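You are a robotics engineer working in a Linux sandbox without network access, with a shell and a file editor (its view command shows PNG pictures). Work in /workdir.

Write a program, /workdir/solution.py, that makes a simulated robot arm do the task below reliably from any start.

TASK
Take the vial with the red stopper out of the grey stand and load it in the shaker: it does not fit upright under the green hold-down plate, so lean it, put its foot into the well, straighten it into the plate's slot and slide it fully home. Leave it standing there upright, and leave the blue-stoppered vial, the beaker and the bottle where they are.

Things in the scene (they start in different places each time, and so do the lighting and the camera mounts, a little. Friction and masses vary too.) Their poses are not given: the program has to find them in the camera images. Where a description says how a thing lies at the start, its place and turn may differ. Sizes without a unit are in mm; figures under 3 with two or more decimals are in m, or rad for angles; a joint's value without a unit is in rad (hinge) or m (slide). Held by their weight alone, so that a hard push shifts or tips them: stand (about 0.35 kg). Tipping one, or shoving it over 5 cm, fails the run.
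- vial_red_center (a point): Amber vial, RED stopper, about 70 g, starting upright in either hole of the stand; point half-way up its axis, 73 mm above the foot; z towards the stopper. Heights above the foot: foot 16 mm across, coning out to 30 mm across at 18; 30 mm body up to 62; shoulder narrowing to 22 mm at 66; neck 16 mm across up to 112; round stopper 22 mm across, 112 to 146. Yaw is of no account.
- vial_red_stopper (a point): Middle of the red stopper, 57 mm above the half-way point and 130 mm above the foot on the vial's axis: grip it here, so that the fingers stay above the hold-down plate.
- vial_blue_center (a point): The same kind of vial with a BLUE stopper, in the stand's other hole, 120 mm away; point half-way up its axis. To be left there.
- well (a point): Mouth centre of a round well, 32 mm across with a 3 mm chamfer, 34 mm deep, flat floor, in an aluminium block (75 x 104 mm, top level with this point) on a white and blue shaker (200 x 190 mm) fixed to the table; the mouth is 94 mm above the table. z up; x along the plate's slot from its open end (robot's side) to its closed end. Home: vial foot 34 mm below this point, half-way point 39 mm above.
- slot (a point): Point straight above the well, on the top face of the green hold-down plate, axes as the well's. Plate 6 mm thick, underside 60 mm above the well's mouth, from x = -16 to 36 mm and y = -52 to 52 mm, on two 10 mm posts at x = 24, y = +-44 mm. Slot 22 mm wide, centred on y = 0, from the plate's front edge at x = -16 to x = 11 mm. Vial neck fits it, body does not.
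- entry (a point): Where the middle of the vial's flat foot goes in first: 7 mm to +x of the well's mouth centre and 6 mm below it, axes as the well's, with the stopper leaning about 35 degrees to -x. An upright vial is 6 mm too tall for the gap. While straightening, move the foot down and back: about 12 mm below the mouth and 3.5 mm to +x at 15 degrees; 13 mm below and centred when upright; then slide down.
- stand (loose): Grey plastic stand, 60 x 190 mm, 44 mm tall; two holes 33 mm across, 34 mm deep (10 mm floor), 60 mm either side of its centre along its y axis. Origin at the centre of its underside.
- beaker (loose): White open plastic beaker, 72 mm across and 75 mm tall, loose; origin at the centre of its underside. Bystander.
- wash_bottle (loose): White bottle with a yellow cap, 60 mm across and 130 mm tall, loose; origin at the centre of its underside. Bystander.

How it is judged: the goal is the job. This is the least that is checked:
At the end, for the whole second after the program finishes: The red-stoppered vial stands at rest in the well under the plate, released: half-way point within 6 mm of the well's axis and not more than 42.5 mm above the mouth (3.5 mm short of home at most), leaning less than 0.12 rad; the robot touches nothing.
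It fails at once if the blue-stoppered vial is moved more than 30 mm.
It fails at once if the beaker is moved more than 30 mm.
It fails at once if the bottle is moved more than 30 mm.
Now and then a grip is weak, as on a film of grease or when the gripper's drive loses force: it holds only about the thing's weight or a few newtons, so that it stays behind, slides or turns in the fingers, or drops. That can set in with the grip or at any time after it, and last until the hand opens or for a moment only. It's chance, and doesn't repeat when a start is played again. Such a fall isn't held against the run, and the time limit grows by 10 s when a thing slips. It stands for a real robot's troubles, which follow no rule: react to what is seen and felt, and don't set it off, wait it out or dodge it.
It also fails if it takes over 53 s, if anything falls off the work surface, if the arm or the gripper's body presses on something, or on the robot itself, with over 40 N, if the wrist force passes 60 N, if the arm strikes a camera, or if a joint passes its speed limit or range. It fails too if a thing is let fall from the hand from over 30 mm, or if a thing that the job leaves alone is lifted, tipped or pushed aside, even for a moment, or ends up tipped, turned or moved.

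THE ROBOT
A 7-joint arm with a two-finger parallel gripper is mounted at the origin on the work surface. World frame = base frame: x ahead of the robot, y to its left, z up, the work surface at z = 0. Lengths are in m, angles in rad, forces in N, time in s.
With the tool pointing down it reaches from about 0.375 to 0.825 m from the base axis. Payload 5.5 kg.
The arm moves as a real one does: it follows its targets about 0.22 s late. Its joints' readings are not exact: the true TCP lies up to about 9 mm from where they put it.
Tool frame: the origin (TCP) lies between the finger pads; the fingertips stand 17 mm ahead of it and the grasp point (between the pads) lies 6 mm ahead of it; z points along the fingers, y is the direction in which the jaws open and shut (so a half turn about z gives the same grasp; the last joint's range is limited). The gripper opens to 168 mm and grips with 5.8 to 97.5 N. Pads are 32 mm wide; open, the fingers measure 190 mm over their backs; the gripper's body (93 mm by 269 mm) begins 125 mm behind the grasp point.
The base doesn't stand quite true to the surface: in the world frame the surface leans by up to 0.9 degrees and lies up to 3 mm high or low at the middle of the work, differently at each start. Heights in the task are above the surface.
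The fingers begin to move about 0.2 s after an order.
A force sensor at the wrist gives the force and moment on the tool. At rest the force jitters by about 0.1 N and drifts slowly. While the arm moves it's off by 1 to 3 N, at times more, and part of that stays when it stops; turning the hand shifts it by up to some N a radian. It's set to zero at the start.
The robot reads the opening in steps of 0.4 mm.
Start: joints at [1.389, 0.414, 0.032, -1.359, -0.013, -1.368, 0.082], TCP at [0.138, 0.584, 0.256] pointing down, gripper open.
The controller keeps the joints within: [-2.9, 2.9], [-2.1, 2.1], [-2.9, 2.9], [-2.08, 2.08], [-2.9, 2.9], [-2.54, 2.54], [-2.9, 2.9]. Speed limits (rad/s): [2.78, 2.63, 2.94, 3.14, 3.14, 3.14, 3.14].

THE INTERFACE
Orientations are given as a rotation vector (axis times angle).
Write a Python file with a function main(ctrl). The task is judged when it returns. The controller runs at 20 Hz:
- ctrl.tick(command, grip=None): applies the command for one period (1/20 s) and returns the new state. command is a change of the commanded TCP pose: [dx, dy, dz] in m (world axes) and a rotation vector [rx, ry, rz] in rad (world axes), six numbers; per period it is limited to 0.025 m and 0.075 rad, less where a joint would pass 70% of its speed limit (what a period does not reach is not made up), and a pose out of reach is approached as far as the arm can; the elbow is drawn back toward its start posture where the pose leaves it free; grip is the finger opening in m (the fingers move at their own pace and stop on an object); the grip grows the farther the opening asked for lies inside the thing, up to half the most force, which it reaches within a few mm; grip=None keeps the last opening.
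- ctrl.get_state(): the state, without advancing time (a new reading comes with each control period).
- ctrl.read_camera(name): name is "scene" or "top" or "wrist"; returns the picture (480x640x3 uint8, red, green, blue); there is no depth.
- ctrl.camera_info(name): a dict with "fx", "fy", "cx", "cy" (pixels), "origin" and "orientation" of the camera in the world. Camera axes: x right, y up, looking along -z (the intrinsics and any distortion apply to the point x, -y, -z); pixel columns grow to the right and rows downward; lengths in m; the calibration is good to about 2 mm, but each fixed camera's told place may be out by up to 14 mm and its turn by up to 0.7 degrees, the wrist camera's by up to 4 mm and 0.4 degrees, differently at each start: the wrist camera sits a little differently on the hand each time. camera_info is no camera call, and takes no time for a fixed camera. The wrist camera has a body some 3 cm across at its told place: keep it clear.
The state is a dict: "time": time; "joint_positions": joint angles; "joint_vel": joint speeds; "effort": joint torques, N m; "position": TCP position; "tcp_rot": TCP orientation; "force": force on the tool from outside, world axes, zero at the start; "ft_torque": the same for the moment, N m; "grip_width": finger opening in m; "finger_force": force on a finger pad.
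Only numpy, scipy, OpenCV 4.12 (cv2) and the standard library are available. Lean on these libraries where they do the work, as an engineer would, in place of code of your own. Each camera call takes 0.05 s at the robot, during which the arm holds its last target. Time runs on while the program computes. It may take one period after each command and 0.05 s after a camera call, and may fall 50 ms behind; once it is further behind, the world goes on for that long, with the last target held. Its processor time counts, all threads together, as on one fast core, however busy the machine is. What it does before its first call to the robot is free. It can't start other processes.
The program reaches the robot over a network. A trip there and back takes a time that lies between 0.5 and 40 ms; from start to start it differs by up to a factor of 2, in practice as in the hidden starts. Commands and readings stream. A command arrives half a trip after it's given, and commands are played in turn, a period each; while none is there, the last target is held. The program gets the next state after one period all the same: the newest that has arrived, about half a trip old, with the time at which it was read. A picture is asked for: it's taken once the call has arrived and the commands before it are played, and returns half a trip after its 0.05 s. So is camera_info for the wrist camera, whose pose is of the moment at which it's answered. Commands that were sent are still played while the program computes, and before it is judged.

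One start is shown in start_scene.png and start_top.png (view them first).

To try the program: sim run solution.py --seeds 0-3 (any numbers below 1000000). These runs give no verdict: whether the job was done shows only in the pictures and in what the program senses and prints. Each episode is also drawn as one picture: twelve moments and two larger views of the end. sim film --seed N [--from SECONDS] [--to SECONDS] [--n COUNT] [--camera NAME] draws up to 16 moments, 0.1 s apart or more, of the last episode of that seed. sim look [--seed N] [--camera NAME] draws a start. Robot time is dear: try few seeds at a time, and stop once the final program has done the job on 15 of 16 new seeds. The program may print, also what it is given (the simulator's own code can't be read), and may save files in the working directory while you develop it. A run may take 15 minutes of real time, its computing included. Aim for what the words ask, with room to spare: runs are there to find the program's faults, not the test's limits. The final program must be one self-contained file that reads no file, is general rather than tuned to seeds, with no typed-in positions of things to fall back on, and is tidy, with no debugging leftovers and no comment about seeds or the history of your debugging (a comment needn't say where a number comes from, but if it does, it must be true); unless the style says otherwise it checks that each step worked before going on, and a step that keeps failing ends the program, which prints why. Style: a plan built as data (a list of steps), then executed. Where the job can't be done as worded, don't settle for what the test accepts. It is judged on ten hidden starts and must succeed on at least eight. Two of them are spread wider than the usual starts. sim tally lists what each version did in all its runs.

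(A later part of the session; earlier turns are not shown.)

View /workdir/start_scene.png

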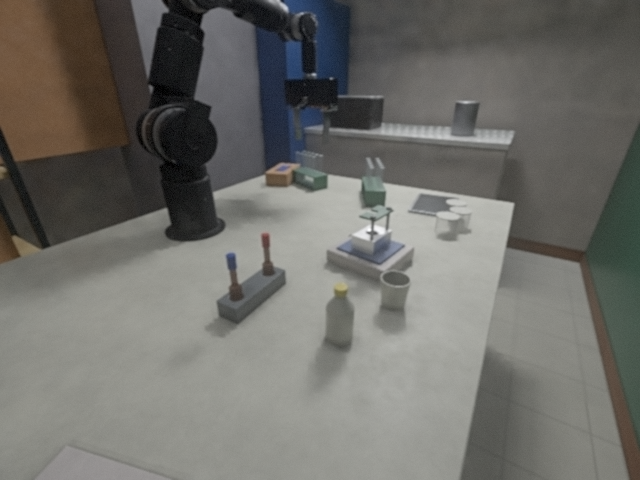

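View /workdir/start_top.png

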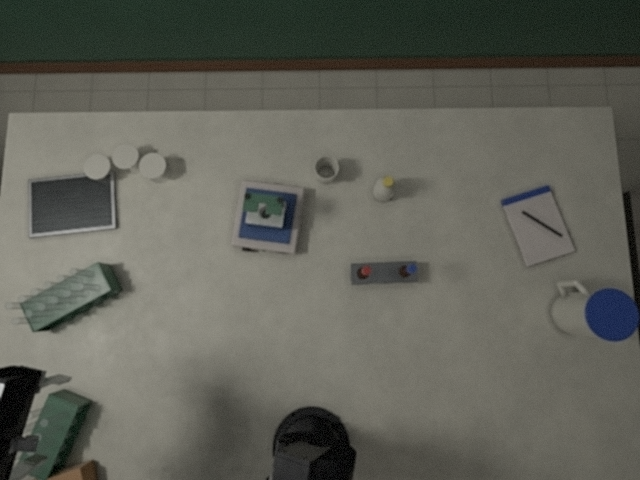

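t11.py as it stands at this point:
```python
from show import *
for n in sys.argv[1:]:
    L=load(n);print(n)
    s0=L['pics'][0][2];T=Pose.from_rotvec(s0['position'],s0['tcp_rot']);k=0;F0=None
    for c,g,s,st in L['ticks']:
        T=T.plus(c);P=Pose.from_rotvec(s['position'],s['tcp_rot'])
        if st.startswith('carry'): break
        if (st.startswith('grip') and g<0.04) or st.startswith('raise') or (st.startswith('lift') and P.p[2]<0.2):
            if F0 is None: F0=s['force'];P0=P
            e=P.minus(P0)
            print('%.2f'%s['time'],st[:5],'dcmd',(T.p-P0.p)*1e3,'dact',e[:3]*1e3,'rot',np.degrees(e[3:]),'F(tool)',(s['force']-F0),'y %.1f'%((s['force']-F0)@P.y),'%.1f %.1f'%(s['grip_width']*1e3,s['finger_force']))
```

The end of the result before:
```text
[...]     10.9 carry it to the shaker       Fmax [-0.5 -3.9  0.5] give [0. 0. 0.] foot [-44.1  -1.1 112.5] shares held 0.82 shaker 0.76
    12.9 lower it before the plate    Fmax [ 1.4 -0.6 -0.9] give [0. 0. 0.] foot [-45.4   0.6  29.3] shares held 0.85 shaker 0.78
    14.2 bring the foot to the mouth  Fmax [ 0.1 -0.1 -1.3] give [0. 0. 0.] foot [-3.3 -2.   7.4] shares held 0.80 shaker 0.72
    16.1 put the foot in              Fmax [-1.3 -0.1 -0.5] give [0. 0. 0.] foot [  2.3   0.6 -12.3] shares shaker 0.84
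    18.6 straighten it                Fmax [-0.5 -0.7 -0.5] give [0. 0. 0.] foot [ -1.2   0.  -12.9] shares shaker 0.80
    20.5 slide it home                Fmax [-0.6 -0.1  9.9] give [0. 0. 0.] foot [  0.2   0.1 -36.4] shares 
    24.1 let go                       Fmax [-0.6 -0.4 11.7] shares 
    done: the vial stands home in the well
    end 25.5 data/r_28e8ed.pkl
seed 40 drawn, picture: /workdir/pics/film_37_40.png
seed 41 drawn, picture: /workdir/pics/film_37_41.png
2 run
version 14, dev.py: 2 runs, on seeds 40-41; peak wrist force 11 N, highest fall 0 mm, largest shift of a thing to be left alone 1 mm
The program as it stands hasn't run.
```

```bash
cd /workdir && python3 t11.py e3e26b 28e8ed | awk 'NR%2==0' | cut -c1-130
```

View /workdir/pics/film_37_40.png

```text
8.50 grip  dcmd [-0.2 -0.3  0.2] dact [0. 0. 0.] rot [0. 0. 0.] F(tool) [0. 0. 0.] y 0.0 49.9 0.0
8.60 grip  dcmd [-0.2 -0.3  0.2] dact [-0.  -0.   0.2] rot [-0. -0.  0.] F(tool) [-0.   0.   0.1] y 0.0 49.9 0.0
8.70 grip  dcmd [-0.2 -0.3  0.2] dact [ 0.  -0.1  0.5] rot [-0. -0. -0.] F(tool) [ 0.  -0.1  0. ] y 0.0 45.2 0.0
8.80 grip  dcmd [-0.2 -0.3  0.2] dact [-0.1 -0.   0.6] rot [0. 0. 0.] F(tool) [0.2 0.  0.1] y -0.2 29.1 0.0
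8.90 grip  dcmd [-0.2 -0.3  0.2] dact [-0.2  0.   0.7] rot [0. 0. 0.] F(tool) [0.1 0.  0.1] y -0.1 22.6 0.0
9.00 grip  dcmd [-0.2 -0.3  0.2] dact [-0.2 -0.   0.7] rot [0. 0. 0.] F(tool) [-0.  -0.1  0.8] y 0.1 21.2 48.8
9.10 grip  dcmd [-0.2 -0.3  0.2] dact [-0.1 -0.   0.7] rot [-0.  0.  0.] F(tool) [-0.2  0.1  0.5] y 0.1 21.2 48.7
9.20 grip  dcmd [-0.2 -0.3  0.2] dact [-0.1 -0.   0.7] rot [-0.  0.  0.] F(tool) [-0.1  0.1  0.6] y 0.1 21.2 48.7
9.30 raise dcmd [-0.2 -0.3  0.3] dact [-0.1 -0.   0.7] rot [-0.  0.  0.] F(tool) [-0.2 -0.1  0.5] y 0.2 21.2 48.7
9.40 raise dcmd [-0.2 -0.3  0.9] dact [-0.1 -0.   0.7] rot [-0.  0.  0.] F(tool) [-0.3 -0.1 -0.4] y 0.2 21.2 48.7
9.50 raise dcmd [-0.2 -0.3  2.3] dact [-0.  -0.   0.9] rot [-0. -0. -0.] F(tool) [-0.  -0.2 -0.6] y 0.2 21.2 48.8
9.60 raise dcmd [-0.2 -0.3  4.5] dact [ 0.4 -0.1  1.4] rot [-0.  -0.1 -0. ] F(tool) [-0.1  0.1 -0.9] y -0.0 21.2 48.8
9.70 raise dcmd [-0.2 -0.3  6.9] dact [ 0.9 -0.3  2.3] rot [-0.1 -0.1 -0. ] F(tool) [ 0.1 -0.1 -0.8] y -0.1 21.2 48.7
9.80 raise dcmd [-0.2 -0.3  9.3] dact [0.3 0.  3.9] rot [-0.  -0.1 -0. ] F(tool) [ 0.4 -0.3 -0.5] y -0.2 21.2 48.7
9.90 raise dcmd [-0.2 -0.3 11.8] dact [-0.9  0.4  6.1] rot [0.  0.1 0. ] F(tool) [-0.   0.  -0.5] y -0.0 21.2 48.7
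10.00 raise dcmd [-0.2 -0.3 14.2] dact [-0.6  0.3  8.9] rot [0. 0. 0.] F(tool) [ 0.2 -0.3 -1.2] y 0.0 21.2 48.7
10.10 raise dcmd [-0.2 -0.3 16.7] dact [-0.2  0.1 11.8] rot [-0.  0. -0.] F(tool) [ 0.2 -0.5 -0.5] y 0.2 21.2 48.8
10.20 raise dcmd [-0.2 -0.3 19. ] dact [-0.1  0.  14.4] rot [-0.  0. -0.] F(tool) [ 0.4 -0.1 -0.3] y -0.2 21.2 48.7
10.30 raise dcmd [-0.2 -0.3 20.9] dact [-0.1 -0.  16.9] rot [-0.  0.  0.] F(tool) [ 0.2  0.2 -0.8] y -0.3 21.2 48.8
10.40 raise dcmd [-0.2 -0.3 21.9] dact [-0.1 -0.  19.1] rot [-0. -0.  0.] F(tool) [ 0.1  0.2 -0.7] y -0.3 21.2 48.8
10.50 raise dcmd [-0.2 -0.3 22.2] dact [-0.  -0.  20.8] rot [-0. -0.  0.] F(tool) [ 0.1 -0.2 -0.3] y 0.0 21.2 48.7
10.60 raise dcmd [-0.2 -0.3 22.2] dact [-0.  -0.  21.8] rot [-0. -0.  0.] F(tool) [-0.   0.  -0.7] y -0.0 21.2 48.7
10.70 raise dcmd [-0.2 -0.3 22.2] dact [-0.1 -0.  22.3] rot [-0.  0.  0.] F(tool) [ 0.1 -0.2 -1. ] y 0.0 21.2 48.8
10.80 raise dcmd [-0.2 -0.3 22.2] dact [ 0.  -0.1 22.5] rot [-0. -0. -0.] F(tool) [ 0.3 -0.  -1. ] y -0.2 21.2 48.7
10.96 lift  dcmd [-0.2 -0.3 23. ] dact [ 0.3 -0.2 22.8] rot [-0. -0. -0.] F(tool) [ 0.2 -0.1 -0.8] y -0.1 21.2 48.8
11.06 lift  dcmd [-0.2 -0.3 28.2] dact [ 0.1 -0.2 23.2] rot [-0. -0. -0.] F(tool) [ 0.2 -0.6 -0.9] y 0.2 21.2 48.7
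11.16 lift  dcmd [-0.2 -0.3 40.4] dact [-0.9  0.2 24.9] rot [0.  0.1 0. ] F(tool) [ 0.3 -0.1 -1.9] y -0.2 21.2 48.7
11.26 lift  dcmd [-0.2 -0.3 58.8] dact [-1.2  0.4 31.3] rot [0.1 0.2 0. ] F(tool) [ 0.7  0.  -1.9] y -0.6 21.2 48.7
11.36 lift  dcmd [-0.2 -0.3 79.5] dact [-0.7  0.2 43.8] rot [0.  0.1 0. ] F(tool) [ 1.2  0.4 -0.8] y -1.2 21.2 48.8
28e8ed
7.16 grip  dcmd [-0.1 -0.3  0.9] dact [-0.1 -0.  -0.1] rot [ 0.  0. -0.] F(tool) [0.1 0.  0. ] y 0.0 49.9 0.0
7.26 grip  dcmd [-0.1 -0.3  0.9] dact [-0.1 -0.1 -0.3] rot [-0.  0. -0.] F(tool) [ 0.1 -0.  -0.3] y 0.0 49.9 0.0
7.36 grip  dcmd [-0.1 -0.3  0.9] dact [ 0.1 -0.1 -0.2] rot [-0.  0.  0.] F(tool) [ 0.1  0.2 -0.1] y -0.2 38.1 0.0
7.46 grip  dcmd [-0.1 -0.3  0.9] dact [ 0.3 -0.1  0.4] rot [-0.  -0.1  0. ] F(tool) [ 0.2 -0.1  0.1] y 0.1 25.5 0.0
7.56 grip  dcmd [-0.1 -0.3  0.9] dact [ 0.5 -0.2  1. ] rot [-0.  -0.1  0. ] F(tool) [ 0.2 -0.1 -0.6] y 0.2 21.2 48.8
7.66 grip  dcmd [-0.1 -0.3  0.9] dact [ 0.5 -0.2  1.2] rot [-0.  -0.1  0. ] F(tool) [ 0.3 -0.1 -0.8] y 0.2 21.2 48.7
7.76 grip  dcmd [-0.1 -0.3  0.9] dact [ 0.6 -0.2  1.2] rot [-0.  -0.1  0. ] F(tool) [ 0.2 -0.3 -1. ] y 0.3 21.2 48.7
7.86 raise dcmd [-0.1 -0.3  0.9] dact [ 0.6 -0.2  1.2] rot [-0.  -0.1  0. ] F(tool) [ 0.3 -0.2 -0.9] y 0.3 21.2 48.7
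7.96 raise dcmd [-0.1 -0.3  1.2] dact [ 0.6 -0.2  1.2] rot [-0.  -0.2  0. ] F(tool) [ 0.2 -0.1 -1. ] y 0.2 21.2 48.7
8.06 raise dcmd [-0.1 -0.3  2.2] dact [ 0.7 -0.2  1.3] rot [-0.  -0.2  0. ] F(tool) [ 0.3 -0.2 -0.8] y 0.3 21.2 48.7
8.16 raise dcmd [-0.1 -0.3  4.1] dact [ 0.5 -0.2  1.8] rot [-0.  -0.1  0. ] F(tool) [-0.  -0.1 -1.1] y 0.1 21.2 48.7
8.26 raise dcmd [-0.1 -0.3  6.4] dact [-0.2 -0.   2.7] rot [-0.  -0.1 -0. ] F(tool) [ 0.2 -0.4 -1. ] y 0.4 21.2 48.7
8.36 raise dcmd [-0.1 -0.3  8.9] dact [-1.1  0.2  4. ] rot [ 0.  0. -0.] F(tool) [ 1.1 -0.8 -1.2] y 1.0 21.2 48.8
8.46 raise dcmd [-0.1 -0.3 11.3] dact [-2.   0.4  5.8] rot [ 0.   0.1 -0. ] F(tool) [ 0.  -0.5 -1.6] y 0.5 21.2 48.8
8.56 raise dcmd [-0.1 -0.3 13.7] dact [-1.6  0.3  8.4] rot [ 0.   0.1 -0. ] F(tool) [ 0.2 -0.1 -1.2] y 0.1 21.2 48.7
8.66 raise dcmd [-0.1 -0.3 16.2] dact [-0.8  0.1 11.2] rot [ 0.  0. -0.] F(tool) [ 0.9 -0.2 -1.3] y 0.4 21.2 48.7
8.76 raise dcmd [-0.1 -0.3 18.6] dact [-0.4  0.  13.8] rot [-0. -0. -0.] F(tool) [ 0.6 -0.9 -0.6] y 1.0 21.2 48.7
8.86 raise dcmd [-0.1 -0.3 20.8] dact [-0.3  0.  16.2] rot [-0. -0. -0.] F(tool) [-0.  -0.3 -0.5] y 0.3 21.2 48.7
8.96 raise dcmd [-0.1 -0.3 22.2] dact [-0.2 -0.  18.6] rot [-0.  -0.1 -0. ] F(tool) [ 0.3 -0.2 -0.4] y 0.3 21.2 48.7
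9.06 raise dcmd [-0.1 -0.3 22.8] dact [-0.1 -0.1 20.7] rot [-0.  -0.1 -0. ] F(tool) [ 0.2 -0.2 -0.8] y 0.2 21.2 48.7
9.16 raise dcmd [-0.1 -0.3 22.9] dact [-0.  -0.1 22.1] rot [-0.  -0.1 -0. ] F(tool) [ 0.2 -0.1 -0.5] y 0.1 21.2 48.8
9.26 raise dcmd [-0.1 -0.3 22.9] dact [-0.  -0.1 22.8] rot [-0.  -0.1 -0. ] F(tool) [ 0.3  0.1 -0.8] y -0.0 21.2 48.7
9.36 raise dcmd [-0.1 -0.3 22.9] dact [-0.1 -0.1 23.1] rot [-0.  -0.1 -0. ] F(tool) [-0.  -0.2 -0.9] y 0.2 21.2 48.7
9.52 lift  dcmd [-0.1 -0.3 23.1] dact [ 0.1 -0.1 23.3] rot [-0.  -0.1 -0. ] F(tool) [ 0.3 -0.  -0.9] y 0.1 21.2 48.7
9.62 lift  dcmd [-0.1 -0.3 25.5] dact [ 0.1 -0.1 23.5] rot [-0.  -0.1 -0. ] F(tool) [ 0.5 -0.  -1.1] y 0.2 21.2 48.7
9.72 lift  dcmd [-0.1 -0.3 33.9] dact [-0.4  0.  24.2] rot [-0. -0. -0.] F(tool) [ 0.4  0.2 -1.8] y -0.1 21.2 48.7
9.82 lift  dcmd [-0.1 -0.3 49.4] dact [-0.9  0.2 27.7] rot [ 0.   0.1 -0. ] F(tool) [ 0.4 -0.5 -2.6] y 0.6 21.2 48.7
9.92 lift  dcmd [-0.1 -0.3 69.1] dact [-0.8  0.2 36.4] rot [-0.   0.1 -0.1] F(tool) [-0.2  0.3 -1.4] y -0.4 21.2 48.7
10.02 lift  dcmd [-0.1 -0.3 89.6] dact [-0.2 -0.  50.8] rot [-0.   0.  -0.1] F(tool) [-0.1 -0.6 -0.5] y 0.5 21.2 48.7
```

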